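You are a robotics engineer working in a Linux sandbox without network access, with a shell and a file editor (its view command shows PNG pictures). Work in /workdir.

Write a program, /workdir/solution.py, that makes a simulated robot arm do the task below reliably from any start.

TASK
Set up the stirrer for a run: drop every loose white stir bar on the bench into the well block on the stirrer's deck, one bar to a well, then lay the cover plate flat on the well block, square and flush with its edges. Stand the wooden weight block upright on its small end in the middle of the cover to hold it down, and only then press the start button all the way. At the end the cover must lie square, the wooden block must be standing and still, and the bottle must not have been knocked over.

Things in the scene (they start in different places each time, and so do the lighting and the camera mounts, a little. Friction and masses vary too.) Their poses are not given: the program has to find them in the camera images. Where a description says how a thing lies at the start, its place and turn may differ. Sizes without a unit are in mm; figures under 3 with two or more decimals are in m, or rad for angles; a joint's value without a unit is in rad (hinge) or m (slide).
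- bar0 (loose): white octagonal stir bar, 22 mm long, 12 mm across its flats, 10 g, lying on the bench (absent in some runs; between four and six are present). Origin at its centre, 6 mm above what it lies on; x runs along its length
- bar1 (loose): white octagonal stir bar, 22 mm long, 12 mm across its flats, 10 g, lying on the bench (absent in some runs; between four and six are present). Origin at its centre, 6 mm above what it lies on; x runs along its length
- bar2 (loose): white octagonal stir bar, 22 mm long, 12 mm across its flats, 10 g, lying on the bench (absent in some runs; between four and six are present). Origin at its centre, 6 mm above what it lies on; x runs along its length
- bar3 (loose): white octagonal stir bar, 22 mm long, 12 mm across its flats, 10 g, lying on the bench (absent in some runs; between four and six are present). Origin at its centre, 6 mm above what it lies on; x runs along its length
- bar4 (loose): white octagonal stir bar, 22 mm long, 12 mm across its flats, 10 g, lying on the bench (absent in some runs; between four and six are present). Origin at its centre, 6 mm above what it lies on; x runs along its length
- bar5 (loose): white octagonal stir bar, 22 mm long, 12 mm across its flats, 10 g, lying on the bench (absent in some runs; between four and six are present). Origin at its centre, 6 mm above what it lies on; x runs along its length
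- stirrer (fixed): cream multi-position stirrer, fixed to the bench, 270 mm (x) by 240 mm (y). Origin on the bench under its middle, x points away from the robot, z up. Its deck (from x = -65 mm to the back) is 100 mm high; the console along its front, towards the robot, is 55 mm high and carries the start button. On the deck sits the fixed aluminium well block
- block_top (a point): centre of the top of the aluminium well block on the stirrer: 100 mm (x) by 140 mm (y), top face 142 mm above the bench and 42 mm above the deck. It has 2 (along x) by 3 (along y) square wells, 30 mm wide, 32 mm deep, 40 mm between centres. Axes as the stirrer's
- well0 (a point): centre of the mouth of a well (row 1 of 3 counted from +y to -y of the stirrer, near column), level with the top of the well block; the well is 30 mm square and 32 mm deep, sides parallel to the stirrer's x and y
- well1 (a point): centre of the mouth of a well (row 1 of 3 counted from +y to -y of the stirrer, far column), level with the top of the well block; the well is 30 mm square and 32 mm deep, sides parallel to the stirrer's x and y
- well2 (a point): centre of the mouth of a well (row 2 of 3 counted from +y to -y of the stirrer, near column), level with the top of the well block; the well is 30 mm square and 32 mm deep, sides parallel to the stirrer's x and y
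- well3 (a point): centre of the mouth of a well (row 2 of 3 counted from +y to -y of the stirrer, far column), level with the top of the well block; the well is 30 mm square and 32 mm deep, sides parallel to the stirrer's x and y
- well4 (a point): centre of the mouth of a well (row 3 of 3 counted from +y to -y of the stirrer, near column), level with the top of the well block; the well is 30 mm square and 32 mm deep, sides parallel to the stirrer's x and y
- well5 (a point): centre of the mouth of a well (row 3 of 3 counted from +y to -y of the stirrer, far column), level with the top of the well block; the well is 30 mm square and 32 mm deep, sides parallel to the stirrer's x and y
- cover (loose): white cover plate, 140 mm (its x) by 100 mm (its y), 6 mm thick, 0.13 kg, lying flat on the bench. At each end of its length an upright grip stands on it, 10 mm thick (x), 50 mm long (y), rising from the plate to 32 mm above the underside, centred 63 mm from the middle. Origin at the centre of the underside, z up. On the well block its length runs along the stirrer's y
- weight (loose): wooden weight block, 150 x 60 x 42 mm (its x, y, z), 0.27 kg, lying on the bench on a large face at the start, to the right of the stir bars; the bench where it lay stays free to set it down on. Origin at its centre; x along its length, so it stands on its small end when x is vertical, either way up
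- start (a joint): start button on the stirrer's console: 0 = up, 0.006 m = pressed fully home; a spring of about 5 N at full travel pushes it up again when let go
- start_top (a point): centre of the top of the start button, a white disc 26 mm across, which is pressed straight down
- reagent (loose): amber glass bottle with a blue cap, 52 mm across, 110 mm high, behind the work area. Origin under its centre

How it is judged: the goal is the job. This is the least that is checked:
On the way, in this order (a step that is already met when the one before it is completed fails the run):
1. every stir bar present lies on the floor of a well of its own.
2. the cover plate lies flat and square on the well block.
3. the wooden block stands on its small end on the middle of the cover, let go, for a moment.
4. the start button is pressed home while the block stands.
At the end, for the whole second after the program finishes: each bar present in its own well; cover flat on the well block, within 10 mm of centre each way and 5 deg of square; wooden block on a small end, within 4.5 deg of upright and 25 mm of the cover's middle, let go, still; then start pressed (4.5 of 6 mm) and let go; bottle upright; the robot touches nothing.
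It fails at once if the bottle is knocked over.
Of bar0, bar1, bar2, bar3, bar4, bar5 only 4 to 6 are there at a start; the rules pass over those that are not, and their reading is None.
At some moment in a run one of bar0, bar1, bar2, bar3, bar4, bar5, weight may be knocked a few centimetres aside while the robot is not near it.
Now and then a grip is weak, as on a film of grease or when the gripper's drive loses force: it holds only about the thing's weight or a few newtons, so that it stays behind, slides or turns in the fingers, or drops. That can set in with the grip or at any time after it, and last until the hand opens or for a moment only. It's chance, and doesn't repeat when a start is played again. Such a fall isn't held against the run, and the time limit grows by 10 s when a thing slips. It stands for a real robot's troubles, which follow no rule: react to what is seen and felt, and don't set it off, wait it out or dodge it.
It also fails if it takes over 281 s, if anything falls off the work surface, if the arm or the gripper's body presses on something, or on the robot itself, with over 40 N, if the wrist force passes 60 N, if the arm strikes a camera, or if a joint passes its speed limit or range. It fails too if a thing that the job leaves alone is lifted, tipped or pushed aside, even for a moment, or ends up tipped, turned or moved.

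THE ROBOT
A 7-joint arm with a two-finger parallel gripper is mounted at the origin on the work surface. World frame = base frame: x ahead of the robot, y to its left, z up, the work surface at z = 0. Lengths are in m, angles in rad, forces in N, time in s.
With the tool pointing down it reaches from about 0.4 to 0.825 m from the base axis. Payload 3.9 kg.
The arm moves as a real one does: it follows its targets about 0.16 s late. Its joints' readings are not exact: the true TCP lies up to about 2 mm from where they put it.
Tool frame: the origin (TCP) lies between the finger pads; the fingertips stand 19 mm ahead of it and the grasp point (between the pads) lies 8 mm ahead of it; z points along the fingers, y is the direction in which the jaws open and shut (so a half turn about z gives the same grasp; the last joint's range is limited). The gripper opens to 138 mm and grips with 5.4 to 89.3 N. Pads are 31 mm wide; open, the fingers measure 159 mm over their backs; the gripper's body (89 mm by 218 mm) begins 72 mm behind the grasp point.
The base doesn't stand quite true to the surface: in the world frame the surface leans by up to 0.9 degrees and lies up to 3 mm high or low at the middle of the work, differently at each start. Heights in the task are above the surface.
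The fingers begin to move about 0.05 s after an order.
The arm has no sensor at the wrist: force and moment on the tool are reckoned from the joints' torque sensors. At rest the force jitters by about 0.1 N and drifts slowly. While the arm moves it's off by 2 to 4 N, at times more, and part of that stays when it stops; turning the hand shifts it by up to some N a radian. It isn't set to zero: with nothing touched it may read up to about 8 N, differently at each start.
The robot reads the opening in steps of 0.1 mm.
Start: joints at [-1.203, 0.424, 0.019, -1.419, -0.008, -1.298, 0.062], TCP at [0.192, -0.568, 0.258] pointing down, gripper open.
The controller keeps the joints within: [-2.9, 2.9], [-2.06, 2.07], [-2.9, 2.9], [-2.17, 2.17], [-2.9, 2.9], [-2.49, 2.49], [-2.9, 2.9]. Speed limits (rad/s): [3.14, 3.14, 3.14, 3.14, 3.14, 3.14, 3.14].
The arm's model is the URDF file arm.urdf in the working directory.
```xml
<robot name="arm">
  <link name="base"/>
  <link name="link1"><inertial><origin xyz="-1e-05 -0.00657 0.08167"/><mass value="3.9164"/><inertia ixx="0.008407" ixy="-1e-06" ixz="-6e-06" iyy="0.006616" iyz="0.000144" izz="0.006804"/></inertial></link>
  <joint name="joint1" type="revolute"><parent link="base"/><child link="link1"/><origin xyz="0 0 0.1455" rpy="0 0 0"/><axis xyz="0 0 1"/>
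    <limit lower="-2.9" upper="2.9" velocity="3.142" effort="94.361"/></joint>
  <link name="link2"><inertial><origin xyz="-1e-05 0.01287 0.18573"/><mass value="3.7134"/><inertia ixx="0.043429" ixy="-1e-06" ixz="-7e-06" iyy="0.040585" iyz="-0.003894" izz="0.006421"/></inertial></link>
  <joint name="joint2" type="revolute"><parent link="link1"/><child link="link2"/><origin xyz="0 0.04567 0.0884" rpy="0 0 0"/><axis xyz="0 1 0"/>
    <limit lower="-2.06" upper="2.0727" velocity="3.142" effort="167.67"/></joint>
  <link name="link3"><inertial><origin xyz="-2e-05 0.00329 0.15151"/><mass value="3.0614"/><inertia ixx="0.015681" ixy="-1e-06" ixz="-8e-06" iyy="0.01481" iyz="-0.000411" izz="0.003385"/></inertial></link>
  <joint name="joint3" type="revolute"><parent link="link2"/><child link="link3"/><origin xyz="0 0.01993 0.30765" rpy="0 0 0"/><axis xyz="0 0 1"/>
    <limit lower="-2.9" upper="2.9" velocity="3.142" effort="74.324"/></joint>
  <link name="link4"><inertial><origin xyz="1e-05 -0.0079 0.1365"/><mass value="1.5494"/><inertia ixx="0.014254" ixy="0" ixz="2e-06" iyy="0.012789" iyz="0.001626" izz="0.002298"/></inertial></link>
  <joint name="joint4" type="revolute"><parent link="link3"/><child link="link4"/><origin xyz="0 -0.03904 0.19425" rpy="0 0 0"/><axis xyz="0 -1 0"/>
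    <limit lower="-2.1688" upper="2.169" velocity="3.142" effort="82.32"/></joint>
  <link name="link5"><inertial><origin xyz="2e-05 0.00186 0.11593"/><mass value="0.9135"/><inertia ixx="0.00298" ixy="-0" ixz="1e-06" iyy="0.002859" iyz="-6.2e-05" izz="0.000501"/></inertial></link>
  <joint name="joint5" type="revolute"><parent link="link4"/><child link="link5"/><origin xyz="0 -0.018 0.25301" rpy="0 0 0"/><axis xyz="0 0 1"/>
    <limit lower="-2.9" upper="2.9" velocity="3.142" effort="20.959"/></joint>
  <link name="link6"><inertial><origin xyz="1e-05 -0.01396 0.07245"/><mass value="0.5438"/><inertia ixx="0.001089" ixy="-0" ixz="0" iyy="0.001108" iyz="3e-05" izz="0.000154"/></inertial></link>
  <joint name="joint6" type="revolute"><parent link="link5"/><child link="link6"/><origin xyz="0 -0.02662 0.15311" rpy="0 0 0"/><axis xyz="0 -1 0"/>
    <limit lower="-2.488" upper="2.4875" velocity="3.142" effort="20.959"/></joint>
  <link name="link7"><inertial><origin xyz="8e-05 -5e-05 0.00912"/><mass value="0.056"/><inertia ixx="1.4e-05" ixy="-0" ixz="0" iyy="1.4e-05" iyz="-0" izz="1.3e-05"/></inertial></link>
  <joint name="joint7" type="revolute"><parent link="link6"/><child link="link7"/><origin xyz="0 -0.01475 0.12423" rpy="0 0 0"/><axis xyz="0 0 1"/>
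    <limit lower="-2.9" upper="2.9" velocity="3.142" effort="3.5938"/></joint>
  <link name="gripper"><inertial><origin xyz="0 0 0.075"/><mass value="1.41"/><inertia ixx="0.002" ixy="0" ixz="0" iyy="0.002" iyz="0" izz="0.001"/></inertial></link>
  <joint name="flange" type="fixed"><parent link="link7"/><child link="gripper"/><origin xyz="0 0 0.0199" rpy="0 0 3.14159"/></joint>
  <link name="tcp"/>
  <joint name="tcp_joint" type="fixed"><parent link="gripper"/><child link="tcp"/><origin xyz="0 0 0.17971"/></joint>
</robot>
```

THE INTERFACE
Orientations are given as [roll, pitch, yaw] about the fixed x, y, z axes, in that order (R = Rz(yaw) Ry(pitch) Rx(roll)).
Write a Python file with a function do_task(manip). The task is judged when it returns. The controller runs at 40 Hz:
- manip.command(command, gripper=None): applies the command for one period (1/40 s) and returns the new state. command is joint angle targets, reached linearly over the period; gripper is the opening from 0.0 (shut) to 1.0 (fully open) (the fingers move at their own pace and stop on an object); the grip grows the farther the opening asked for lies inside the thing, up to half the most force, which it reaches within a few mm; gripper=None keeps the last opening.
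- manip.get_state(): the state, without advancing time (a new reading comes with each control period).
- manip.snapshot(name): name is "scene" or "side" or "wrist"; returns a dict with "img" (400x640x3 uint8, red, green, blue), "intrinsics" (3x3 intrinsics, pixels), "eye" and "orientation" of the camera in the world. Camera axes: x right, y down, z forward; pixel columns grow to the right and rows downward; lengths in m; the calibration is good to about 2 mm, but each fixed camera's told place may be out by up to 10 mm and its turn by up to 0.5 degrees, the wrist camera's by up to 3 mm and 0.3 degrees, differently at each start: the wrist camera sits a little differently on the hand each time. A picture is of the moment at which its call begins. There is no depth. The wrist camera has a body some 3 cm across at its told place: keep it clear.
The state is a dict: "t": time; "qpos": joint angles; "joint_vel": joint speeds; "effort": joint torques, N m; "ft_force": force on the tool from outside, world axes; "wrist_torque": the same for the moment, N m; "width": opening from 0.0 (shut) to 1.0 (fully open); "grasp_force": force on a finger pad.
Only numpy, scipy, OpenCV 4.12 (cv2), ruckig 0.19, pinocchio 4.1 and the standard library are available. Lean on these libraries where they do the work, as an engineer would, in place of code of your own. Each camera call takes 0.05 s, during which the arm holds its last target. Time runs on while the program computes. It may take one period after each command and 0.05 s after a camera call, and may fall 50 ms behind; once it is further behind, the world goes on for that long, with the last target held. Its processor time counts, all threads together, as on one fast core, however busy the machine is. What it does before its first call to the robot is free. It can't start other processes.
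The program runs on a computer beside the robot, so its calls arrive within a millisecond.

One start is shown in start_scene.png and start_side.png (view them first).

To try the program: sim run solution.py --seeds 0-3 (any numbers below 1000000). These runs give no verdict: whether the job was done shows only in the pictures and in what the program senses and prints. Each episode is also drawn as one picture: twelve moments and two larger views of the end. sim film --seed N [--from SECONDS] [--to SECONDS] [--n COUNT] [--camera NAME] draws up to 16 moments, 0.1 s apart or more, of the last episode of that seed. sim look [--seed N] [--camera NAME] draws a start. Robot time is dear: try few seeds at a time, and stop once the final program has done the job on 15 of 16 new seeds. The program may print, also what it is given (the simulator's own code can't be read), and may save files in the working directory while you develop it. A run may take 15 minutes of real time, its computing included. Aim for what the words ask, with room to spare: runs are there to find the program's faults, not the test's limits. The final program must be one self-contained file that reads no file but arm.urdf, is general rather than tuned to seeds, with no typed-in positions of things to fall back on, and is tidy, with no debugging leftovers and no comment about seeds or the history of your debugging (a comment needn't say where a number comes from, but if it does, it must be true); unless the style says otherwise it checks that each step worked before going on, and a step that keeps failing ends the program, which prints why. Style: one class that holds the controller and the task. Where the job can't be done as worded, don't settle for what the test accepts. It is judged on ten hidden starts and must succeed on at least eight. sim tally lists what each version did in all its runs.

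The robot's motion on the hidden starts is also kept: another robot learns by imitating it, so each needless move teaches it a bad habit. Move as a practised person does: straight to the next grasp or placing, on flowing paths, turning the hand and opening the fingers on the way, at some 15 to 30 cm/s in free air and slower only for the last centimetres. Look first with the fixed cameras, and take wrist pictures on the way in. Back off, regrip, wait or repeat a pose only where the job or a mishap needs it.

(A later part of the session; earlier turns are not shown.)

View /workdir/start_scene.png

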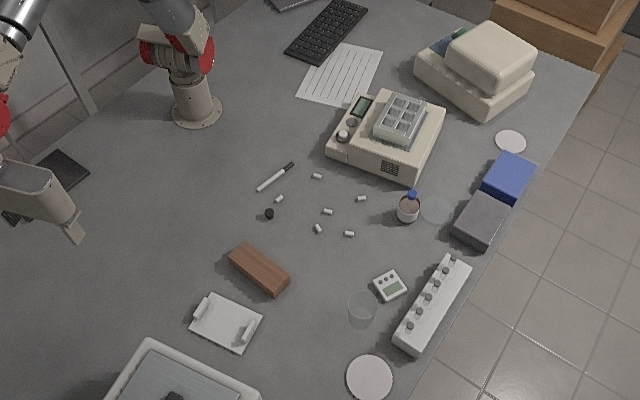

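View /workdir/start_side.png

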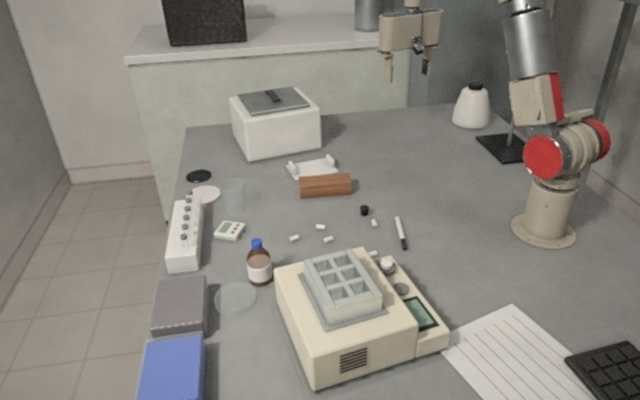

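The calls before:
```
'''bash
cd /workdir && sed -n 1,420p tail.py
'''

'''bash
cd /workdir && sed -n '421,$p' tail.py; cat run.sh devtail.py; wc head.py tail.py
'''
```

```text


# ---------------------------------------------------------------- controller and task

class StirrerSetup:
    """Moves the hand along overlapping smooth strokes, keeps track of the bench, and does the job.

    Each step of the job returns None, or what went wrong. What is seen on the way to the next step can
    undo an earlier one, which is then done again.
    """

    def __init__(self, manip):
        self.manip = manip
        self.model = pin.buildModelFromUrdf("arm.urdf")
        self.data = self.model.createData()
        self.tcp = self.model.getFrameId("tcp")
        self.otg = ruckig.Ruckig(1)
        self.state = manip.get_state()
        self.q = np.array(self.state["qpos"])
        T = self.hand_frame()
        self.path = np.array([[*T[:3, 3], yaw_of(T), 0.0]])   # the pose last commanded, then those to come
        self.opening = self.held_width = STROKE
        self.history = [(self.state["ft_force"][2], T[2, 3])] * 8   # upward force and height of the tool

        self.mount_error = np.zeros(3)    # of the wrist camera, in the tool frame
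        self.scene_error = None           # of the scene camera, on the bench
        self.eye = None                   # the wrist camera as seen from the tool frame
        self.heights = {}                 # measurements of the bench's surface
        self.plane, self.plane_doubt = np.zeros(3), np.diag([0.003, 0.008, 0.008]) ** 2
        self.block = self.button = self.cover = self.weight = self.bottle = None
        self.bars, self.phantoms, self.beakers, self.clutter = [], [], [], []

        self.filled = np.zeros(len(WELLS), bool)
        self.unchecked_well = None
        self.covered = self.weighted = self.pressed = False

    def run(self):
        self.survey()
        failures = Counter()
        while step := self.next_step():
            trouble = step()
            if trouble:
                print(f"{self.state['t']:.1f} s, {step.__name__}: {trouble}")
                failures[step.__name__] += 1
                if failures[step.__name__] > 7:
                    raise RuntimeError(f"{step.__name__} keeps failing: {trouble}")
        print(f"Done after {self.state['t']:.1f} s, with {self.filled.sum()} bars in the wells.")

    def next_step(self):
        if not self.covered:
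            return self.load_bar if self.bars and not self.filled.all() else self.lay_cover
        if not self.weighted:
            return self.stand_weight
        return None if self.pressed else self.press_start

    # ------------------------------------------------------------ motion

    @property
    def width(self):
        return self.state["width"] * STROKE

    def hand_frame(self):
        """Where the joint readings put the tool."""
        pin.framesForwardKinematics(self.model, self.data, np.array(self.state["qpos"]))
        return self.data.oMf[self.tcp].homogeneous.copy()

    def solve(self, pose, q, rounds=2):
        goal, q = tool_frame(pose), q.copy()
        for _ in range(rounds):
            J = pin.computeFrameJacobian(self.model, self.data, q, self.tcp, pin.LOCAL_WORLD_ALIGNED)[:, ARM_JOINTS]
            now = pin.updateFramePlacement(self.model, self.data, self.tcp)
            error = np.r_[goal[:3, 3] - now.translation, pin.log3(goal[:3, :3] @ now.rotation.T)]
            q[ARM_JOINTS] += np.clip(np.linalg.solve(J.T @ J + 1e-5 * np.eye(6), J.T @ error), -0.4, 0.4)
        return q

    def reachable(self, pose):
        """Whether the arm can take a pose, and one a hand's breadth above it, clear of its limits and singularities."""
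        bearing = bearing_of(pose)
        q = np.array([bearing, 0.6, self.q[2], -1.5, 0, -1.0, bearing - pose[3]])
        for rise in (0, 0.1):
            q = self.solve(pose + (0, 0, rise, 0, 0), q, 7)
            if np.any(np.abs(q) > JOINT_RANGE) or q[3] > -0.45 or q[5] > -0.35:
                return False
        return abs(bearing - pose[3]) < 2.5

    def tick(self):
        """Command the next pose of the path for one period."""
        if len(self.path) > 1:
            self.path = self.path[1:]
        q = np.clip(self.solve(self.path[0], self.q), -JOINT_RANGE, JOINT_RANGE)
        self.q += (q - self.q) / max(1.0, np.abs(q - self.q).max() / JOINT_STEP)
        self.state = self.manip.command(self.q.copy(), float(np.clip(self.opening / STROKE, 0, 1)))
        self.history = self.history[1:] + [(self.state["ft_force"][2], self.hand_frame()[2, 3])]

    def play(self, ticks=None, alarm=bool):
        """Follow the path for some periods, or to its end; False if the alarm cut it short."""
        for _ in range(len(self.path) - 1 if ticks is None else ticks):
            self.tick()
            if alarm():
                return False
        return True

    def profile(self, delta, speed):
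        """Progress from 0 to 1, period by period, of a jerk-limited stroke."""
        length = max(np.linalg.norm(delta[:3]), 0.18 * abs(delta[3]), 0.27 * abs(delta[4]), 1e-5)
        order, trajectory = ruckig.InputParameter(1), ruckig.Trajectory(1)
        order.target_position, order.max_velocity = [length], [speed]
        order.max_acceleration, order.max_jerk = [ACCELERATION], [JERK]
        self.otg.calculate(order, trajectory)
        times = np.linspace(0, trajectory.duration, int(np.ceil(trajectory.duration / DT)) + 1)
        return np.array([trajectory.at_time(t)[0][0] for t in times]) / length

    def stroke(self, delta, speed, start=0):
        """Add a displacement to the path, on top of what is under way; returns the period in which it ends."""
        delta = np.r_[delta, np.zeros(5 - len(delta))]
        progress = self.profile(delta, speed)
        end = start + len(progress)
        self.path = np.vstack([self.path, np.tile(self.path[-1], (max(0, end - len(self.path)), 1))])
        self.path[start:end] += progress[:, None] * delta
        self.path[end:] += delta
        return end - 1

    def halt(self):
        """Drop the rest of the path and brake smoothly."""
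        step = self.path[min(1, len(self.path) - 1)] - self.path[0]
        self.path = self.path[0] + np.r_[0, np.cumsum(np.cos(np.arange(1, 10) / 10 * np.pi / 2) ** 2)][:, None] * step

    def hand_points(self, opening):
        return np.vstack([HAND] + [FINGER_POINTS + (0, side * (opening / 2 + 0.0055), 0) for side in (-1, 1)])

    def route(self, goal, obstacles, load=(), drop=0.035, last=0.012, speed=EASE):
        """Plan an arc to a pose, in which rising, crossing and sinking overlap as far as the obstacles allow.

        The hand arrives straight down from drop above the goal, and takes the last part at the given speed.
        """
        start, goal = self.path[-1], np.array(goal, float)
        across = (goal - start) * (1, 1, 0, 1, 1)
        progress = self.profile(across, CRUISE)
        span = np.linalg.norm(across * (1, 1, 0, 0.11, 0.11))
        points = np.vstack([self.hand_points(max(self.opening, self.width)), *load])
        knots = np.linspace(0, 1, int(span / 0.025) + 3)
        lowest = []
        for pose in start + knots[:, None] * across:
            placed = apply(tool_frame(pose), points)
            beside, above = gaps(placed, obstacles[np.hypot(*(obstacles[:, :2] - pose[:2]).T) < 0.33])
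            room = above[beside < 0.02].min(initial=placed[:, 2].min() - self.bench_z(pose))
            lowest.append(pose[2] + 0.018 - room)
        lowest = np.interp(progress, knots, lowest)
        ticks = np.arange(len(progress))
        left, short = progress * span > 0.002, (1 - progress) * span > 0.002
        top = max(lowest[left & short].max(initial=start[2]), start[2], goal[2] + drop * (span > 0.004), goal[2] + last)
        risen = self.stroke((0, 0, top - start[2]), HOIST)
        rising = np.minimum.accumulate(self.path[::-1, 2])[::-1]
        wait = (np.searchsorted(rising, np.minimum(lowest, top) - 1e-4) - ticks)[left].max(initial=0)
        self.stroke(across, CRUISE, wait)
        fall = np.r_[0, 0, goal[2] + last - top, 0, 0]
        sinking = top + fall[2] * self.profile(fall, HOIST)
        allowed = np.searchsorted(-sinking, 1e-4 - np.clip(lowest, goal[2] + drop, top))
        begin = (ticks + wait - allowed)[short].max(initial=max(risen - 8, 0))
        end = self.stroke(fall, HOIST, begin)
        self.stroke((0, 0, -last), speed, max(begin, end - 7, wait + len(progress) - 12))

    def settle(self, tolerance=0.001, alarm=bool):
        """Finish the path and let the arm catch up; False if the alarm went off."""
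        def there():
            return np.linalg.norm(self.hand_frame()[:3, 3] - self.path[0, :3]) < tolerance

        if self.play(alarm=alarm) and not there():
            self.play(24, lambda: there() or alarm())
        return not alarm()

    def land(self, limit, alarm=bool):
        """Follow the path down, but stop where the open fingers touch or something pushes up by limit; True if so."""
        while self.path[0, 2] - self.path[-1, 2] > 0.035:
            if not self.play(1, alarm):
                return False
        rest = np.mean(self.history, axis=0)[0]
        empty = self.width < self.opening + 0.003

        def touching():
            force, height = np.array(self.history[-3:]).T
            stalled = height[0] - height[-1] < 0.0006
            return force.mean() - rest > (limit if stalled else limit + 8) or (empty and self.state["grasp_force"] > 0.8)

        self.settle(alarm=lambda: touching() or alarm())
        if not touching():
            return False
        self.path = self.path[:1].copy()
        self.path[0, 2] = self.history[-1][1]
        return True

    def grip(self, least, most):
        """Close the fingers; True if they stop on something of a thickness in the given range."""
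        self.opening = max(0.0, least - 0.007)
        for k in range(40):
            before = self.width
            self.tick()
            if k > 4 and abs(self.width - before) < 0.00025:
                break
        self.held_width = self.width
        return least < self.width < most

    def release(self, gap):
        self.opening = max(self.width, self.held_width) + gap
        self.play(16, lambda: self.width > self.opening - gap / 3)

    def choose(self, grasps, obstacles, enough=0.01):
        """The reachable grasp that best trades its cost against the room it leaves around the hand."""
        best, top = None, -np.inf
        for grasp in sorted(grasps, key=lambda grasp: grasp.cost):
            if enough - grasp.cost <= top:
                break
            points = apply(tool_frame(grasp.pose), self.hand_points(grasp.opening))
            grasp.room = np.maximum(*gaps(points, obstacles)).min(initial=1) if len(obstacles) else 1
            score = min(grasp.room, enough) + min(grasp.room - 0.004, 0) - grasp.cost
            if score > top and self.reachable(grasp.pose):
                best, top = grasp, score
        return best

    # ------------------------------------------------------------ the picture of the bench

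    def bench_z(self, place):
        return self.plane @ (1, *(place[:2] - BENCH_CENTRE))

    def bench_patch(self, centre=BENCH_CENTRE, size=BENCH_SIZE, z=0.0):
        return frame((*centre, self.bench_z(centre) + z), 0, -self.plane[1], self.plane[2]), size

    def note_height(self, name, place, z, sigma):
        """Take a measured height of the bench into the plane that stands for it."""
        self.heights[name] = np.r_[1, place[:2] - BENCH_CENTRE, z] / sigma
        rows = np.array(list(self.heights.values()))
        self.plane_doubt = np.linalg.inv(rows[:, :3].T @ rows[:, :3] + np.diag(np.array([0.003, 0.008, 0.008]) ** -2))
        self.plane = self.plane_doubt @ rows[:, :3].T @ rows[:, 3]

    def shapes(self, *left_out):
        """Convex shapes of the large things."""
        things = {"stirrer": (self.block, STIRRER), "bottle": (self.bottle, [BOTTLE]),
                  "cover": (self.cover, COVER), "weight": (self.weight, [WEIGHT])}
        return [apply(T, part) for name, (T, parts) in things.items() for part in parts
                if name not in left_out and T is not None]

    def obstacles(self, *left_out, bar=None):
        """Everything on the bench as upright prisms, but for the named things and the given bar."""
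        rounds = [(self.bottle, 0.026, 0.085), (self.bottle, 0.019, 0.11), (self.button, 0.021, BUTTON_HEIGHT)]
        rounds += [(T, BEAKER_RADIUS, BEAKER_HEIGHT) for T in self.beakers if bar is None or apart(T, bar) > 0.05]
        prisms = [(*T[:2, 3], 0, 0, 0, radius, self.bench_z(T[:2, 3]) + height) for T, radius, height in rounds]
        prisms += [prism(shape) for shape in self.shapes("bottle", *left_out)]
        prisms += [prism(apply(T, BAR)) for T in self.bars if T is not bar]
        prisms += [p for p in self.clutter if bar is None or gaps([bar[:3, 3]], [p])[0] > 0.004]
        return np.array(prisms)

    def hand_shapes(self, width):
        fingers = [FINGER + (0, side * (width / 2 + 0.0055), 0) for side in (-1, 1)]
        return fingers + [box((0.036, 0.24, 0.02), (0, 0, -0.067))]

    def look(self, camera, load=()):
        """Take a picture, with the robot and the shapes it holds (given in the tool frame) blanked out."""
        if len(self.path) > 4:   # the targets stand still for two periods: lead by one before, catch up by one after
            self.path = self.path[1:]
            self.tick()
            self.path = self.path[1:]
        self.state = self.manip.get_state()
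        view = make_view(self.manip.snapshot(camera))
        view.hand = self.hand_frame()
        shapes = [apply(view.hand, shape) for shape in self.hand_shapes(self.width) + list(load)]
        if camera == "wrist":
            view.T[:3, 3] -= view.hand[:3, :3] @ self.mount_error
            view.free[305:] = 0
        else:
            joints = [box((0.11, 0.11, 0.11), self.data.oMi[k].translation) for k in (1, 2, 4, 6, 7)]
            shapes += [apply(view.hand, BODY)] + [np.vstack(pair) for pair in zip(joints, joints[1:])]
            if camera == "scene" and self.scene_error is not None:
                view.T[:2, 3] -= self.scene_error
        return hide(view, shapes, 3)

    def play_to_view(self, points, height, alarm=bool):
        """Follow the path to the best moment for a wrist picture of some points, early enough to correct its end."""
        eye = hide(self.eye, self.hand_shapes(self.opening), 8)
        to_go = self.path - self.path[-1]
        last = max(np.flatnonzero((to_go[:, 2] >= height) | (np.hypot(*to_go[:, :2].T) > 0.06)), default=0)
        moments = np.arange(last, -1, -3)
        scores = [in_sight(eye, apply(np.linalg.inv(tool_frame(self.path[k])), points)) - 0.004 * (last - k)
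                  for k in moments]
        return self.play(moments[np.argmax(scores)] + LAG - 2, alarm)

    def hover(self, place, yaw):
        """Stop with the hand upright and the wrist camera looking down on a place."""
        self.halt()
        self.route((*(place[:2] - 0.03 * np.array([np.cos(yaw), np.sin(yaw)])), place[2] + 0.16, yaw, 0),
                   self.obstacles(), drop=0, last=0)
        self.settle(0.004)

    def survey(self):
        """Find everything with the fixed cameras, and the wrist camera's true place from the finger pads."""
        scene, side = (make_view(self.manip.snapshot(camera)) for camera in ("scene", "side"))
        score, T = search_flat([scene, side], MOUTHS, self.bench_patch(z=BLOCK_HEIGHT), range(-30, 31, 5), 0.004)
        strength, self.bottle = find_cap([scene, side], BENCH, 0.003)
        if score < 0.3 or strength < 12:
            raise RuntimeError("the well block or the bottle is not to be seen")
        self.block = fit_resting(scene, scene.grey, MOUTHS, T, (2, 2, 1))[0]
        console = self.block @ frame((STIRRER[0][:, 0].mean(), 0, BUTTON_HEIGHT - BLOCK_HEIGHT))
        self.button = search_flat([scene], BUTTON, (console, (0.06, 0.24)), [0], 0.002)[1]
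        bare = hide(scene, self.shapes(), 4)
        self.cover, self.weight = self.find_cover(bare, self.bench_patch()), self.find_weight(bare, 0, RESTS[:1])
        if self.cover is None or self.weight is None:
            raise RuntimeError("the cover or the weight is not to be seen")
        self.beakers = find_beakers(bare)
        self.update_bars(scene)
        small = find_clutter(hide(scene, self.shapes() + [apply(T, BAR * 1.5) for T in self.bars], 5))
        self.clutter = [prism(points + (0, 0, 0.014)) for points in small]

        self.state = self.manip.get_state()
        eye = make_view(self.manip.snapshot("wrist"))
        eye.T = np.linalg.inv(self.hand_frame()) @ eye.T
        points, normals, signs = outline(eye, np.eye(4), PAD_FACES, 3)
        inner = normals[:, 0] * points[:, 1] < 0
        pads, share = fit_edges(eye, eye.grey, (points[inner], normals[inner], signs[inner]), np.eye(4),
                                [0.003] * 3 + [1e-4] * 3, (16, 8, 3, 2), floor=8, bevel=0.01)
        if share > 0.6:
            self.mount_error = pads[:3, 3]
        eye.T[:3, 3] -= self.mount_error
        eye.free[:] = 0
        eye.free[12:300, 12:-12] = 255
        self.eye = eye

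    def find_cover(self, view, patch):
        score, T = search_flat([view], PLATE, patch, range(0, 180, 6), 0.004, 1.5)
        T, share = fit_resting(view, view.grey, PLATE, T, (4, 3, 2, 1))
        return T if score > 0.35 and share > 0.35 else None

    def find_weight(self, view, floor, rests=RESTS):
        overlap, T = find_wood(view, floor, rests)
        return fit_resting(view, view.warm, [(WEIGHT, 1)], T, (3, 2, 2))[0] if overlap > 0.65 else None

    def update_bars(self, view, close=False):
        """Merge the bars that a view shows on the bench with those known; a close view overrules a distant one."""
        view = hide(view, self.shapes(), 5 if close else 1)
        below = view.T[:2, 3] + view.T[2, 3] * view.T[:2, 2]
        patch = self.bench_patch(below, (0.5, 0.5)) if close else self.bench_patch()
        seen = [T for T in find_bars(view, patch, 0.00125 if close else 0.0015) if 0.33 < np.hypot(*T[:2, 3]) < 0.82]
        if close and self.scene_error is None:
            self.anchor(seen)
        missing = [old for old in self.bars if all(apart(old, T) > 0.015 for T in seen)]
        gone = [old for old in missing if in_sight(view, apply(old, BAR * 2)) == 1
                and (not close or apart(old, patch[0]) < 0.2)]
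        if close:
            self.phantoms += gone
        else:
            seen = [next((old for old in self.bars if apart(old, T) < 0.008), T) for T in seen
                    if all(apart(T, phantom) > 0.006 for phantom in self.phantoms)]
        self.bars = seen + [old for old in missing if not any(old is T for T in gone)]

    def update_strays(self, view):
        """Look for bars that lie on the console, the deck or the rims of the well block."""
        self.bars = [T for T in self.bars if T[2, 3] < 0.03 or in_sight(view, apply(T, BAR * 2)) < 1]
        for k, part in enumerate(STIRRER):
            top = self.block @ frame((*part.mean(0)[:2], part[:, 2].max()))
            clear = hide(view, [apply(self.block, higher) for higher in STIRRER[k + 1:]])
            for T in find_bars(clear, (top, np.ptp(part, axis=0)[:2] + 0.05), 0.00125, 1.06):
                in_well = np.abs(apply(np.linalg.inv(self.block), T[:3, 3]) - WELLS)[:, :2].max(1).min() < 0.015
                if not in_well and all(apart(T, other) > 0.018 for other in self.bars + [self.button]):
                    self.bars.append(T)

    def anchor(self, seen):
        """Shift all that the scene camera placed, so that its bars agree with the wrist camera's."""
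        errors = np.array([old[:2, 3] - T[:2, 3] for old in self.bars for T in seen if apart(old, T) < 0.025])
        if len(errors):
            agreement = np.linalg.norm(errors[:, None] - errors, axis=2) < 0.005
            self.scene_error = errors[agreement[np.argmax(agreement.sum(1))]].mean(0)
            for T in [self.block, self.button, self.bottle, self.cover, self.weight] + self.beakers + self.bars:
                T[:2, 3] -= self.scene_error
            for p in self.clutter:
                p[:2] -= self.scene_error

    def watch_bench(self):
        """Look over the bench with the scene camera for whatever has moved."""
        view = self.look("scene")
        if self.weight[2, 3] < 0.1 and in_sight(view, apply(self.weight, WEIGHT * 1.3)) == 1:
            rest = min(RESTS, key=lambda rest: abs(rest[0][2, :3] @ (1, 2, 3)) != abs(self.weight[2, :3] @ (1, 2, 3)).round())
            T = self.find_weight(hide(view, self.shapes("weight", "cover"), 4), self.bench_z(self.weight[:2, 3]), [rest])
            if T is not None and (apart(T, self.weight) > 0.008 or abs(T[:3, 0] @ self.weight[:3, 0]) < 0.995):
                self.weight = T
        if not self.covered:
            self.update_bars(view)

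    def see_bottle(self, view):
        if in_sight(view, apply(self.bottle, ring(0.03, 0.11))) == 1:
            strength, T = find_cap([view], self.bench_patch(self.bottle[:2, 3], (0.09, 0.09)), 0.0015)
            if strength > 15 and apart(T, self.bottle) < 0.02:
                self.bottle = T

    def see_block(self, view):
        """Refine the well block from a wrist picture; the spacing of its wells also tells its height."""
        T = self.block
        if "block" not in self.heights:
            T = frame((*T[:2, 3], self.bench_z(T[:2, 3]) + BLOCK_HEIGHT), yaw_of(T))
            T = search_flat([view], MOUTHS, (T, (0.19, 0.19)), (-2.5, 0, 2.5), 0.002)[1]
        T, share = fit_resting(view, view.grey, MOUTHS, T, (5, 4, 2, 2), 0.005 if "block" not in self.heights else 0.0005)
        if share > 0.55 and in_sight(view, apply(T, WELLS)) > 0.45:
            self.button[:3, 3] += T[:3, 3] - self.block[:3, 3]
            self.block = T
            self.note_height("block", T[:2, 3], T[2, 3] - BLOCK_HEIGHT, 0.001)

    # ------------------------------------------------------------ the bars

    def plan_bar_grasp(self, bar, like=None):
        """Across the bar with the hand upright if there is room, else turned or tilted away from what is near."""
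        on_bench = bar[2, 3] < 0.03
        centre = np.r_[bar[:2, 3], self.bench_z(bar[:2, 3]) + 0.006 if on_bench else bar[2, 3]]
        bearing = bearing_of(centre)
        grasps = []
        for turn, tilt in itertools.product(np.radians(range(0, 360, 15)), (0, 0.25, -0.25, 0.45, -0.45, 0.62, -0.62)):
            yaw = bearing + wrap(yaw_of(bar) + turn - bearing)
            cost = 0.001 * abs(np.sin(turn)) + 0.004 * min(abs(wrap(turn, np.pi / 2)) / 0.5, 1)
            cost += 0.007 * tilt ** 2 + 0.002 * abs(tilt) + 0.0003 * (yaw - bearing) ** 2
            if like is not None:
                cost += 0.003 * (abs(yaw - like.pose[3]) + abs(tilt - like.pose[4]))
            # A tilted hand takes the bar with the lower corner of its pads.
            ahead = TIP * np.sin(tilt) - np.clip(0.02 * tilt, -0.009, 0.009)
            height = 0.002 + 0.0155 * abs(np.sin(tilt)) + TIP * np.cos(tilt) - 0.006
```

```text
            pose = np.r_[centre + (ahead * np.cos(yaw), ahead * np.sin(yaw), height), yaw, tilt]
            opening = 0.012 * abs(np.cos(turn)) + 0.022 * abs(np.sin(turn)) + 0.014
            grasps.append(SimpleNamespace(pose=pose, opening=opening, cost=cost, bar=bar, centre=centre))
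        near = self.obstacles(bar=bar)
        grasp = self.choose(grasps, near[gaps([centre], near)[0][:, 0] < 0.2])
        if grasp is not None:
            row = np.r_[1, centre[:2] - BENCH_CENTRE]
            doubt = np.sqrt(row @ self.plane_doubt @ row)
            grasp.feel = 0.002 + 2.5 * doubt if on_bench and doubt > 0.0013 else 0.0   # how far to feel on for the bench
        return grasp

    def load_bar(self):
        grasps = []
        for bar in sorted(self.bars, key=lambda T: np.linalg.norm(T[:2, 3] - self.path[-1, :2])):
            grasp = self.plan_bar_grasp(bar)
            if grasp is not None:
                grasps.append(grasp)
                if grasp.room > 0.005:
                    break
        if not grasps:
            self.phantoms, self.bars = self.phantoms + self.bars, []
            return "what looks like a bar is out of reach"
        return self.fetch_bar(max(grasps, key=lambda grasp: grasp.room))

    def route_to_bar(self, grasp, drop):
        self.opening = grasp.opening
        self.route(grasp.pose - (0, 0, grasp.feel, 0, 0), self.obstacles(bar=grasp.bar), drop=drop + grasp.feel,
                   last=0.004 + 1.6 * grasp.feel if grasp.feel else 0.01, speed=CREEP if grasp.feel else EASE)

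    def fetch_bar(self, grasp):
        self.route_to_bar(grasp, 0.035 if np.linalg.norm(grasp.pose[:2] - self.path[-1, :2]) > 0.1 else 0.1)
        if trouble := self.check_well():
            return trouble
        for _ in range(3):
            self.play_to_view(apply(grasp.bar, BAR * 2), 0.15 if self.scene_error is None else 0.1)
            view = self.look("wrist")
            if grasp.bar[2, 3] > 0.03:
                self.update_strays(view)
            self.update_bars(view, close=True)
            self.see_bottle(view)
            bar = min(self.bars, key=lambda T: apart(T, grasp.bar), default=None)
            if bar is None or apart(bar, grasp.bar) > 0.08:
                self.halt()
                return "the bar is not where it seemed to be"
            old, grasp = grasp, self.plan_bar_grasp(bar, like=grasp)
            if grasp is None or grasp.room < -0.004:
                self.halt()
                return "there is no room for the hand"
            change = grasp.pose - old.pose
            if np.linalg.norm(change * (1, 1, 0, 0.06, 0.06)) < 0.028:
                self.opening = grasp.opening
                self.stroke(change, 0.12)
                break
            self.halt()
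            self.route_to_bar(grasp, 0.1)
        if self.land(7):
            floor = apply(self.hand_frame(), FINGER)[:, 2].min()
            if abs(floor + 0.006 - grasp.centre[2]) > 0.004 + grasp.feel:
                self.hover(grasp.centre, grasp.pose[3])
                return "the hand met something on the way down"
            ray = grasp.centre - view.T[:3, 3]
            grasp.centre = grasp.centre + ray * (floor + 0.006 - grasp.centre[2]) / ray[2]
            if floor < 0.03:
                self.note_height(len(self.heights), grasp.centre, floor, 0.0005)
            self.stroke((0, 0, 0.0015), CREEP)
        count = len(self.bars) + self.filled.sum()
        self.bars = [T for T in self.bars if T is not bar]
        if not self.grip(0.009, 0.027):
            self.recover_bar(count)
            return "the fingers missed the bar"
        if not self.drop_bar(apply(np.linalg.inv(self.hand_frame()), grasp.centre) * (1, 0, 1)):
            self.recover_bar(count)
            return "the bar slipped"
        return None

    def drop_bar(self, inside):
        """Carry the held bar to the farthest empty well, so that it passes over no full one, and let it go."""
        well = np.flatnonzero(~self.filled)[0]
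        start = self.path[-1]

        def goal():
            place = apply(self.block, WELLS[well])
            for turn in sorted((0, np.pi / 2, -np.pi / 2), key=lambda turn: abs(turn - start[3]) + (turn < 0) * np.pi):
                pose = np.array([0, 0, 0, yaw_of(self.block) + turn, start[4]])
                T = tool_frame(pose)
                pose[:3] = place - apply(T, inside)
                pose[2] = place[2] + 0.003 - apply(T, FINGER)[:, 2].min()
                if self.reachable(pose):
                    return pose
            raise RuntimeError("the well is out of reach")

        def lost():
            return self.width < 0.008

        self.route(goal(), self.obstacles(), drop=0.012, last=0.006)
        if not self.play_to_view(apply(self.block, WELLS), 0.017, lost):
            return False
        self.see_block(self.look("wrist", [BAR * 1.5 + inside]))
        if "block" not in self.heights:
            self.settle(0.002, lost)
            self.see_block(self.look("wrist", [BAR * 1.5 + inside]))
        self.stroke(goal() - self.path[-1], EASE)
        self.land(7, lost)
        if lost():
            return False
        self.release(0.012)
        self.filled[well], self.unchecked_well = True, well
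        self.stroke((0, 0, 0.016), HOIST)
        self.watch_bench()
        return True

    def check_well(self):
        """On the way from a well, see that the bar lies in it; the same picture shows what the bottle hid."""
        well, self.unchecked_well = self.unchecked_well, None
        if well is None:
            return None
        place = apply(self.block, WELLS[well])
        self.play(alarm=lambda: np.linalg.norm(self.hand_frame()[:2, 3] - place[:2]) > 0.04)
        view = self.look("wrist")
        self.update_bars(view, close=True)
        if not well_contrast(view, self.block)[well] > 55:
            self.update_strays(view)
            if any(T[2, 3] > 0.03 for T in self.bars):
                self.filled[well] = False
                self.halt()
                return "the bar missed its well"
        return None

    def recover_bar(self, count):
        """Look for a lost bar, first where it was lost and then from over the wells, until count are accounted for."""
        self.halt()
        self.release(0.014)
        hand = self.hand_frame()
        stirrer = [prism(shape) for shape in self.shapes("bottle", "cover", "weight")]
        by_stirrer = gaps([hand[:3, 3]], stirrer)[0].min() < 0.04
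        spot = np.r_[self.path[-1, :2], 0.08 if by_stirrer else 0.0]
        stops = [(spot, self.path[-1, 3])] + [(apply(self.block, (x, -0.04, -0.04)), yaw_of(self.block)) for x in (0, -0.11)]
        for place, yaw in stops:
            self.hover(place, yaw)
            view = self.look("wrist")
            self.watch_bench()
            self.update_bars(view, close=True)
            if by_stirrer:
                self.update_strays(view)
            if by_stirrer and len(self.bars) + self.filled.sum() < count:
                contrast = np.where(self.filled, 0, np.nan_to_num(well_contrast(view, self.block)))
                self.filled[np.argmax(contrast)] |= contrast.max() > 70
            if len(self.bars) + self.filled.sum() >= count:
                return
        print("A dropped bar is nowhere to be seen.")

    # ------------------------------------------------------------ the cover

    def plan_cover_grasp(self, like=None):
        """By one of the cover's grips, preferring the one nearer the robot and the least turning."""
        grasps = []
        for end, side, height in itertools.product((-1, 1), (-1, 1), (0.011, 0.016)):
            place = apply(self.cover, (end * GRIP_X, 0, height + TIP))
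            bearing = bearing_of(place)
            yaw = bearing + wrap(yaw_of(self.cover) + side * np.pi / 2 - bearing)
            cost = 0.04 * np.hypot(*place[:2]) + 0.001 * abs(yaw - bearing) + 0.4 * (height - 0.011)
            if like is not None:
                cost += 0.1 * np.linalg.norm(np.r_[place, yaw, 0] - like.pose)
            grasps.append(SimpleNamespace(pose=np.r_[place, yaw, 0], opening=0.03, cost=cost))
        return self.choose(grasps, self.obstacles("cover"))

    def lay_cover(self):
        if self.cover[2, 3] < 0.01:
            self.cover[2, 3] = self.bench_z(self.cover[:2, 3])
        grasp = self.plan_cover_grasp()
        if grasp is None:
            raise RuntimeError("the cover is out of reach")
        self.opening = grasp.opening
        self.route(grasp.pose, self.obstacles(), drop=0.045)
        if trouble := self.check_well():
            return trouble
        if self.cover[2, 3] < 0.01 and not self.filled.all():
            self.play_to_view(apply(self.weight, WEIGHT * (1.3, 2.2, 0)), 0.14)
            self.update_bars(self.look("wrist"), close=True)
            if self.bars:
                self.halt()
                return "there is another bar"
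        if self.filled.sum() < 4:
            raise RuntimeError(f"only {self.filled.sum()} bars were found")
        self.play_to_view(apply(self.cover, shell(COVER[0], 0.05)), 0.1)
        view = self.look("wrist")
        T = search_flat([view], PLATE, (self.cover, (0.24, 0.24)), range(-6, 7, 3), 0.0025, 1.0)[1]
        T, share = fit_resting(view, view.grey, PLATE, T, (8, 6, 4, 2, 2))
        if share < 0.45:
            self.locate_cover()
            return "the cover is not where it seemed to be"
        self.cover = T
        grasp = self.plan_cover_grasp(like=grasp) or grasp
        self.stroke(grasp.pose - self.path[-1], 0.12)
        if self.land(8) and self.path[0, 2] > grasp.pose[2] + 0.006:
            self.locate_cover()
            return "the hand met something on the way down"
        if not self.grip(0.008, 0.013):
            self.release(0.02)
            self.locate_cover()
            return "the fingers missed the grip"
        held = np.linalg.inv(self.hand_frame()) @ self.cover
        return self.carry_cover(frame((held[0, 3], GRIP_X * np.sign(held[1, 3]), held[2, 3]), np.pi / 2, 0, np.pi))

    def carry_cover(self, held):
        def goal():
            options = [self.block @ frame(yaw=side * np.pi / 2) @ np.linalg.inv(held) for side in (-1, 1)]
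            T = min(options, key=lambda T: abs(yaw_of(T) - yaw_of(self.block)))
            return np.r_[T[:3, 3] - (0, 0, 0.004), yaw_of(T), 0]

        def lost():
            return abs(self.width - self.held_width) > 0.002

        load = [apply(held, shell(part, 0.025)) for part in COVER]
        self.route(goal(), self.obstacles("cover"), load, drop=0.025, speed=CREEP)
        if self.play_to_view(apply(self.block, WELLS), 0.021, lost):
            view = self.look("wrist")
            view.T = np.linalg.inv(view.hand) @ view.T
            model = outline(view, held, [(PLATE[0][0], 0)], 5)
            T, share = fit_edges(view, view.grey, model, held, (0.003, 0.0003, 0.001, 0.01, 0.05, 0.002), (6, 4, 2, 2))
            print("DBG cover in hand", share, (T[:3, 3] - held[:3, 3]).round(4), pin.log3(T[:3, :3] @ held[:3, :3].T).round(3))
            self.land(4, lost)
        if lost():
            self.halt()
            self.release(0.02)
            self.locate_cover()
            return "the cover slipped"
        self.release(0.018)
        self.cover = frame(self.block[:3, 3], yaw_of(self.block) + np.pi / 2)
        self.stroke((0, 0, 0.04), HOIST)
        self.play(LAG + 12)
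        view = self.look("wrist")
        T, share = fit_resting(view, view.grey, [(PLATE[0][0], 0)], self.cover, (6, 4, 2, 2))
        print("DBG cover placed", share, apart(T, self.cover), wrap(yaw_of(T) - yaw_of(self.cover)))
        self.covered = True
        return None

    def locate_cover(self):
        """Find a cover that has gone astray, on the bench or on the well block."""
        self.hover(apply(self.block, (-0.12, -0.1, 0)), yaw_of(self.block))
        view = self.look("scene")
        self.cover = None
        T = self.find_cover(hide(view, self.shapes("weight"), 3), self.bench_patch())
        if T is None:
            T = self.find_cover(view, (self.block, (0.3, 0.3)))
        if T is None:
            raise RuntimeError("the cover is not to be seen")
        self.cover = T

    # ------------------------------------------------------------ the weight

    def plan_weight_grasp(self, like=None):
        """From above: near its middle if it lies, by its top end if it stands."""
        T = self.weight
        up = np.argmax(np.abs(T[2, :3]))
        top = apply(T, WEIGHT)[:, 2].max()
        bearing = bearing_of(T[:2, 3])
        grasps = []
        for axis in (1, 2) if up == 0 else (0,):
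            yaw = bearing + wrap(bearing_of(T[:2, axis]) - bearing, np.pi)
            thickness = WEIGHT_SIZE[3 - up - axis]
            places = (0,) if up == 0 else (-0.008, 0.002, -0.022, -0.035)
            for along, depth, gap in itertools.product(places, (0.029, 0.019), (0.02, 0.011)):
                pose = np.r_[T[:2, 3] + along * np.array([np.cos(yaw), np.sin(yaw)]), top - depth + TIP, yaw, 0]
                cost = 0.12 * abs(along + 0.008) + 0.3 * (0.029 - depth) + 0.15 * (0.02 - gap)
                cost += 0.001 * abs(yaw - bearing) if like is None else 0.01 * abs(yaw - like.pose[3])
                grasps.append(SimpleNamespace(pose=pose, opening=thickness + gap, thickness=thickness, cost=cost))
        return self.choose(grasps, self.obstacles("weight"), 0.008)

    def stand_weight(self):
        self.watch_bench()
        grasp = self.plan_weight_grasp()
        if grasp is None:
            raise RuntimeError("the weight is out of reach")
        self.opening = grasp.opening
        self.route(grasp.pose, self.obstacles(), drop=0.05 if apart(self.weight, self.hand_frame()) > 0.2 else 0.1)
        self.play_to_view(apply(self.weight, WEIGHT), 0.1)
        view = self.look("wrist")
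        T, share = fit_resting(view, view.warm, [(WEIGHT, 1)], self.weight, (24, 16, 8, 4, 2, 2))
        print("DBG weight", share, apart(T, self.weight))
        if share < 0.5:
            self.locate_weight()
            return "the weight is not where it seemed to be"
        self.weight = T
        grasp = self.plan_weight_grasp(like=grasp) or grasp
        self.opening = grasp.opening
        self.stroke(grasp.pose - self.path[-1], 0.12)
        if self.land(8) and self.path[0, 2] > grasp.pose[2] + 0.006:
            self.locate_weight()
            return "the hand met something on the way down"
        if not self.grip(grasp.thickness - 0.003, grasp.thickness + 0.003):
            self.release(0.02)
            self.locate_weight()
            return "the fingers missed the weight"
        centre = apply(np.linalg.inv(self.hand_frame()), T[:3, 3]) * (1, 0, 1)
        pitch = -np.pi / 2 if abs(T[2, 0]) > 0.7 else 0
        return self.carry_weight(frame(centre, 0, pitch, 0 if grasp.thickness > 0.05 else np.pi / 2))

    def carry_weight(self, held):
        """Turn the held weight upright on the way, with the hand swinging in from the open side, and set it down."""
        lying = abs(held[0, 0]) > 0.7
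        yaw = yaw_of(self.block) + (-np.pi / 2 if lying else np.round(self.path[-1, 3] / (np.pi / 2)) * np.pi / 2)

        def goal():
            pose = np.array([0, 0, 0, yaw, np.pi / 2 - np.arctan2(held[2, 0], held[0, 0])])
            pose[:3] = apply(self.cover, (0, 0, 0.006 + 0.075 - 0.004)) - apply(tool_frame(pose), held[:3, 3])
            return pose

        def lost():
            return abs(self.width - self.held_width) > 0.003

        self.route(goal(), self.obstacles("weight"), [apply(held, shell(WEIGHT, 0.03))], drop=0.025, speed=CREEP)
        if self.play(len(self.path) - 45, lost):
            view = self.look("wrist")
            view.T = np.linalg.inv(view.hand) @ view.T
            model = outline(view, held, [(WEIGHT, 1)], 6)
            T, share = fit_edges(view, view.warm, model, held, (0.01, 0.0005, 0.005, 0.002, 0.1, 0.002), (16, 8, 4, 2, 2))
            print("DBG weight in hand", share, (T[:3, 3] - held[:3, 3]).round(4), pin.log3(T[:3, :3] @ held[:3, :3].T).round(3))
            self.land(5, lost)
        if lost():
            self.halt()
            self.release(0.02)
            self.locate_weight()
            return "the weight slipped"
        self.release(0.022)
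        self.weight = self.hand_frame() @ held
        self.weighted, self.pressed = True, False
        self.stroke(-(0.12 if lying else 0.05) * self.hand_frame()[:3, 2], HOIST)
        self.play(len(self.path) - 14)
        return None

    def locate_weight(self):
        """Find a weight that has gone astray, on the bench, the deck or the cover."""
        self.hover(apply(self.block, (-0.14, -0.08, 0.05)), yaw_of(self.block))
        self.weight = self.sight_weight()
        if self.weight is None:
            raise RuntimeError("the weight is not to be seen")

    def sight_weight(self):
        """The weight as the scene camera shows it, at the level on which the side camera agrees best."""
        scene, side = hide(self.look("scene"), [apply(self.bottle, BOTTLE)], 3), self.look("side")
        wood = cv2.blur(np.float32(wood_mask(side)), (15, 15))
        floors = self.block[2, 3] + np.array([0.006, 0.032, -0.042, -BLOCK_HEIGHT])
        options = [T for T in (self.find_weight(scene, floor) for floor in floors) if T is not None]
        return max(options, key=lambda T: sample(wood, project(side, apply(T, WEIGHT * 0.6))).mean(), default=None)

    def check_weight(self):
        """See with the scene camera that the weight stands on the middle of the cover."""
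        view = hide(self.look("scene"), [apply(self.bottle, BOTTLE)], 3)
        T = self.find_weight(view, self.cover[2, 3] + 0.006, RESTS[2:])
        print("DBG standing", None if T is None else apart(T, self.cover), in_sight(view, apply(self.weight, WEIGHT)))
        if T is not None and apart(T, self.cover) < 0.014:
            return None
        self.halt()
        self.weighted = False
        if T is not None and apart(T, self.cover) < 0.07:
            self.weight = T
        else:
            self.locate_weight()
        return "the weight does not stand on the middle of the cover"

    # ------------------------------------------------------------ the button

    def press_start(self):
        def goal():
            return np.r_[self.button[:3, 3] + (0, 0, TIP - 0.011), yaw_of(self.block), 0]

        self.opening = 0.0
        self.route(goal(), self.obstacles(), drop=0.06, last=0.016, speed=0.02)
        self.play_to_view(apply(self.button, ring(0.022)), 0.075)
        view = self.look("wrist")
        score, T = search_flat([view], BUTTON, (self.button, (0.07, 0.07)), [0], 0.001, 0.8)
        print("DBG button", score, (np.linalg.inv(self.block) @ T)[:3, 3].round(4), apart(T, self.button))
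        if score > 0.3:
            self.button = T
            self.stroke(goal() - self.path[-1], EASE)
        self.play(4)
        if trouble := self.check_weight():
            return trouble
        while self.path[0, 2] - self.path[-1, 2] > 0.02:
            self.tick()
        rest = np.mean(self.history, axis=0)[0]
        home = not self.settle(alarm=lambda: np.mean(self.history[-2:], axis=0)[0] - rest > 9)
        depth = self.button[2, 3] + TIP - self.history[-1][1]
        print("DBG press", home, depth)
        self.path = self.path[:1].copy()
        self.path[0, 2] = self.history[-1][1] - 0.0005
        self.play(4)
        self.stroke((0, 0, 0.045), HOIST)
        self.settle(0.003)
        if not home or depth < 0.003:
            return "the button did not go home"
        self.pressed = True
        return self.check_weight()


def do_task(manip):
    try:
        StirrerSetup(manip).run()
    except RuntimeError as reason:
        print("Stopped:", reason)
#!/bin/bash
# usage: run.sh seeds
cd /workdir; export OPENBLAS_NUM_THREADS=1
cat head.py tail.py > solution.py; cat solution.py devtail.py $2 > dev.py
sim run dev.py --seeds $1 > last.log; cat last.log
python - <<'P'
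import re,os
for s,f in re.findall(r'seed (\d+): [^\n]*\n(?:  [^\n]*\n)*?    (data/r_\d+.pkl)',open('last.log').read()): os.rename(f,f'data/run_{int(s):03d}.pkl')
P


_do = do_task
def do_task(manip):
    import pickle, time, traceback, sys
    rec = dict(cmd=[], shots=[], notes=[])
    class M:
        def get_state(s): return manip.get_state()
        def command(s, q, g=None):
            st = manip.command(q, g); rec['cmd'].append((q, g, st, sys._getframe(1).f_locals['self'].path[0].copy())); return st
        def snapshot(s, n):
            st = manip.get_state(); d = manip.snapshot(n)
            f = sys._getframe(1); me = job
            know = {k: (np.array(v).copy() if v is not None else None) for k, v in vars(me).items() if k in ('block','cover','weight','bottle','bars','lean','mount_error','filled','scene_error','button')}
            rec['shots'].append(dict(d, name=n, state=st, who=f.f_back.f_code.co_name if f.f_code.co_name=='look' else 'survey', know=know)); return d
    job = StirrerSetup(M())
    try:
        job.run()
    except Exception:
        print(traceback.format_exc()[-900:])
    print('plane', job.plane.round(4), len(job.heights), 'filled', job.filled.sum())
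    weak = [(round(b[2]['t'],1), round(b[2]['width']*138), round(b[2]['grasp_force'])) for a, b in zip(rec['cmd'], rec['cmd'][3:]) if a[2]['grasp_force'] > 40 and 1 < b[2]['grasp_force'] < 36 and a[1] == b[1]]
    print('weak', [w for i, w in enumerate(weak) if i == 0 or w[0] > weak[i-1][0] + .3])
    for n in ('wrist', 'side', 'scene'):
        rec['shots'].append(dict(manip.snapshot(n), name=n, state=manip.get_state(), who='end', know=rec['shots'][-1]['know']))
    f = f'data/r_{time.time_ns()}.pkl'; print(f)
    pickle.dump(rec, open(f, 'wb'))
  381  2576 19127 head.py
  821  4835 42908 tail.py
 1202  7411 62035 total
```

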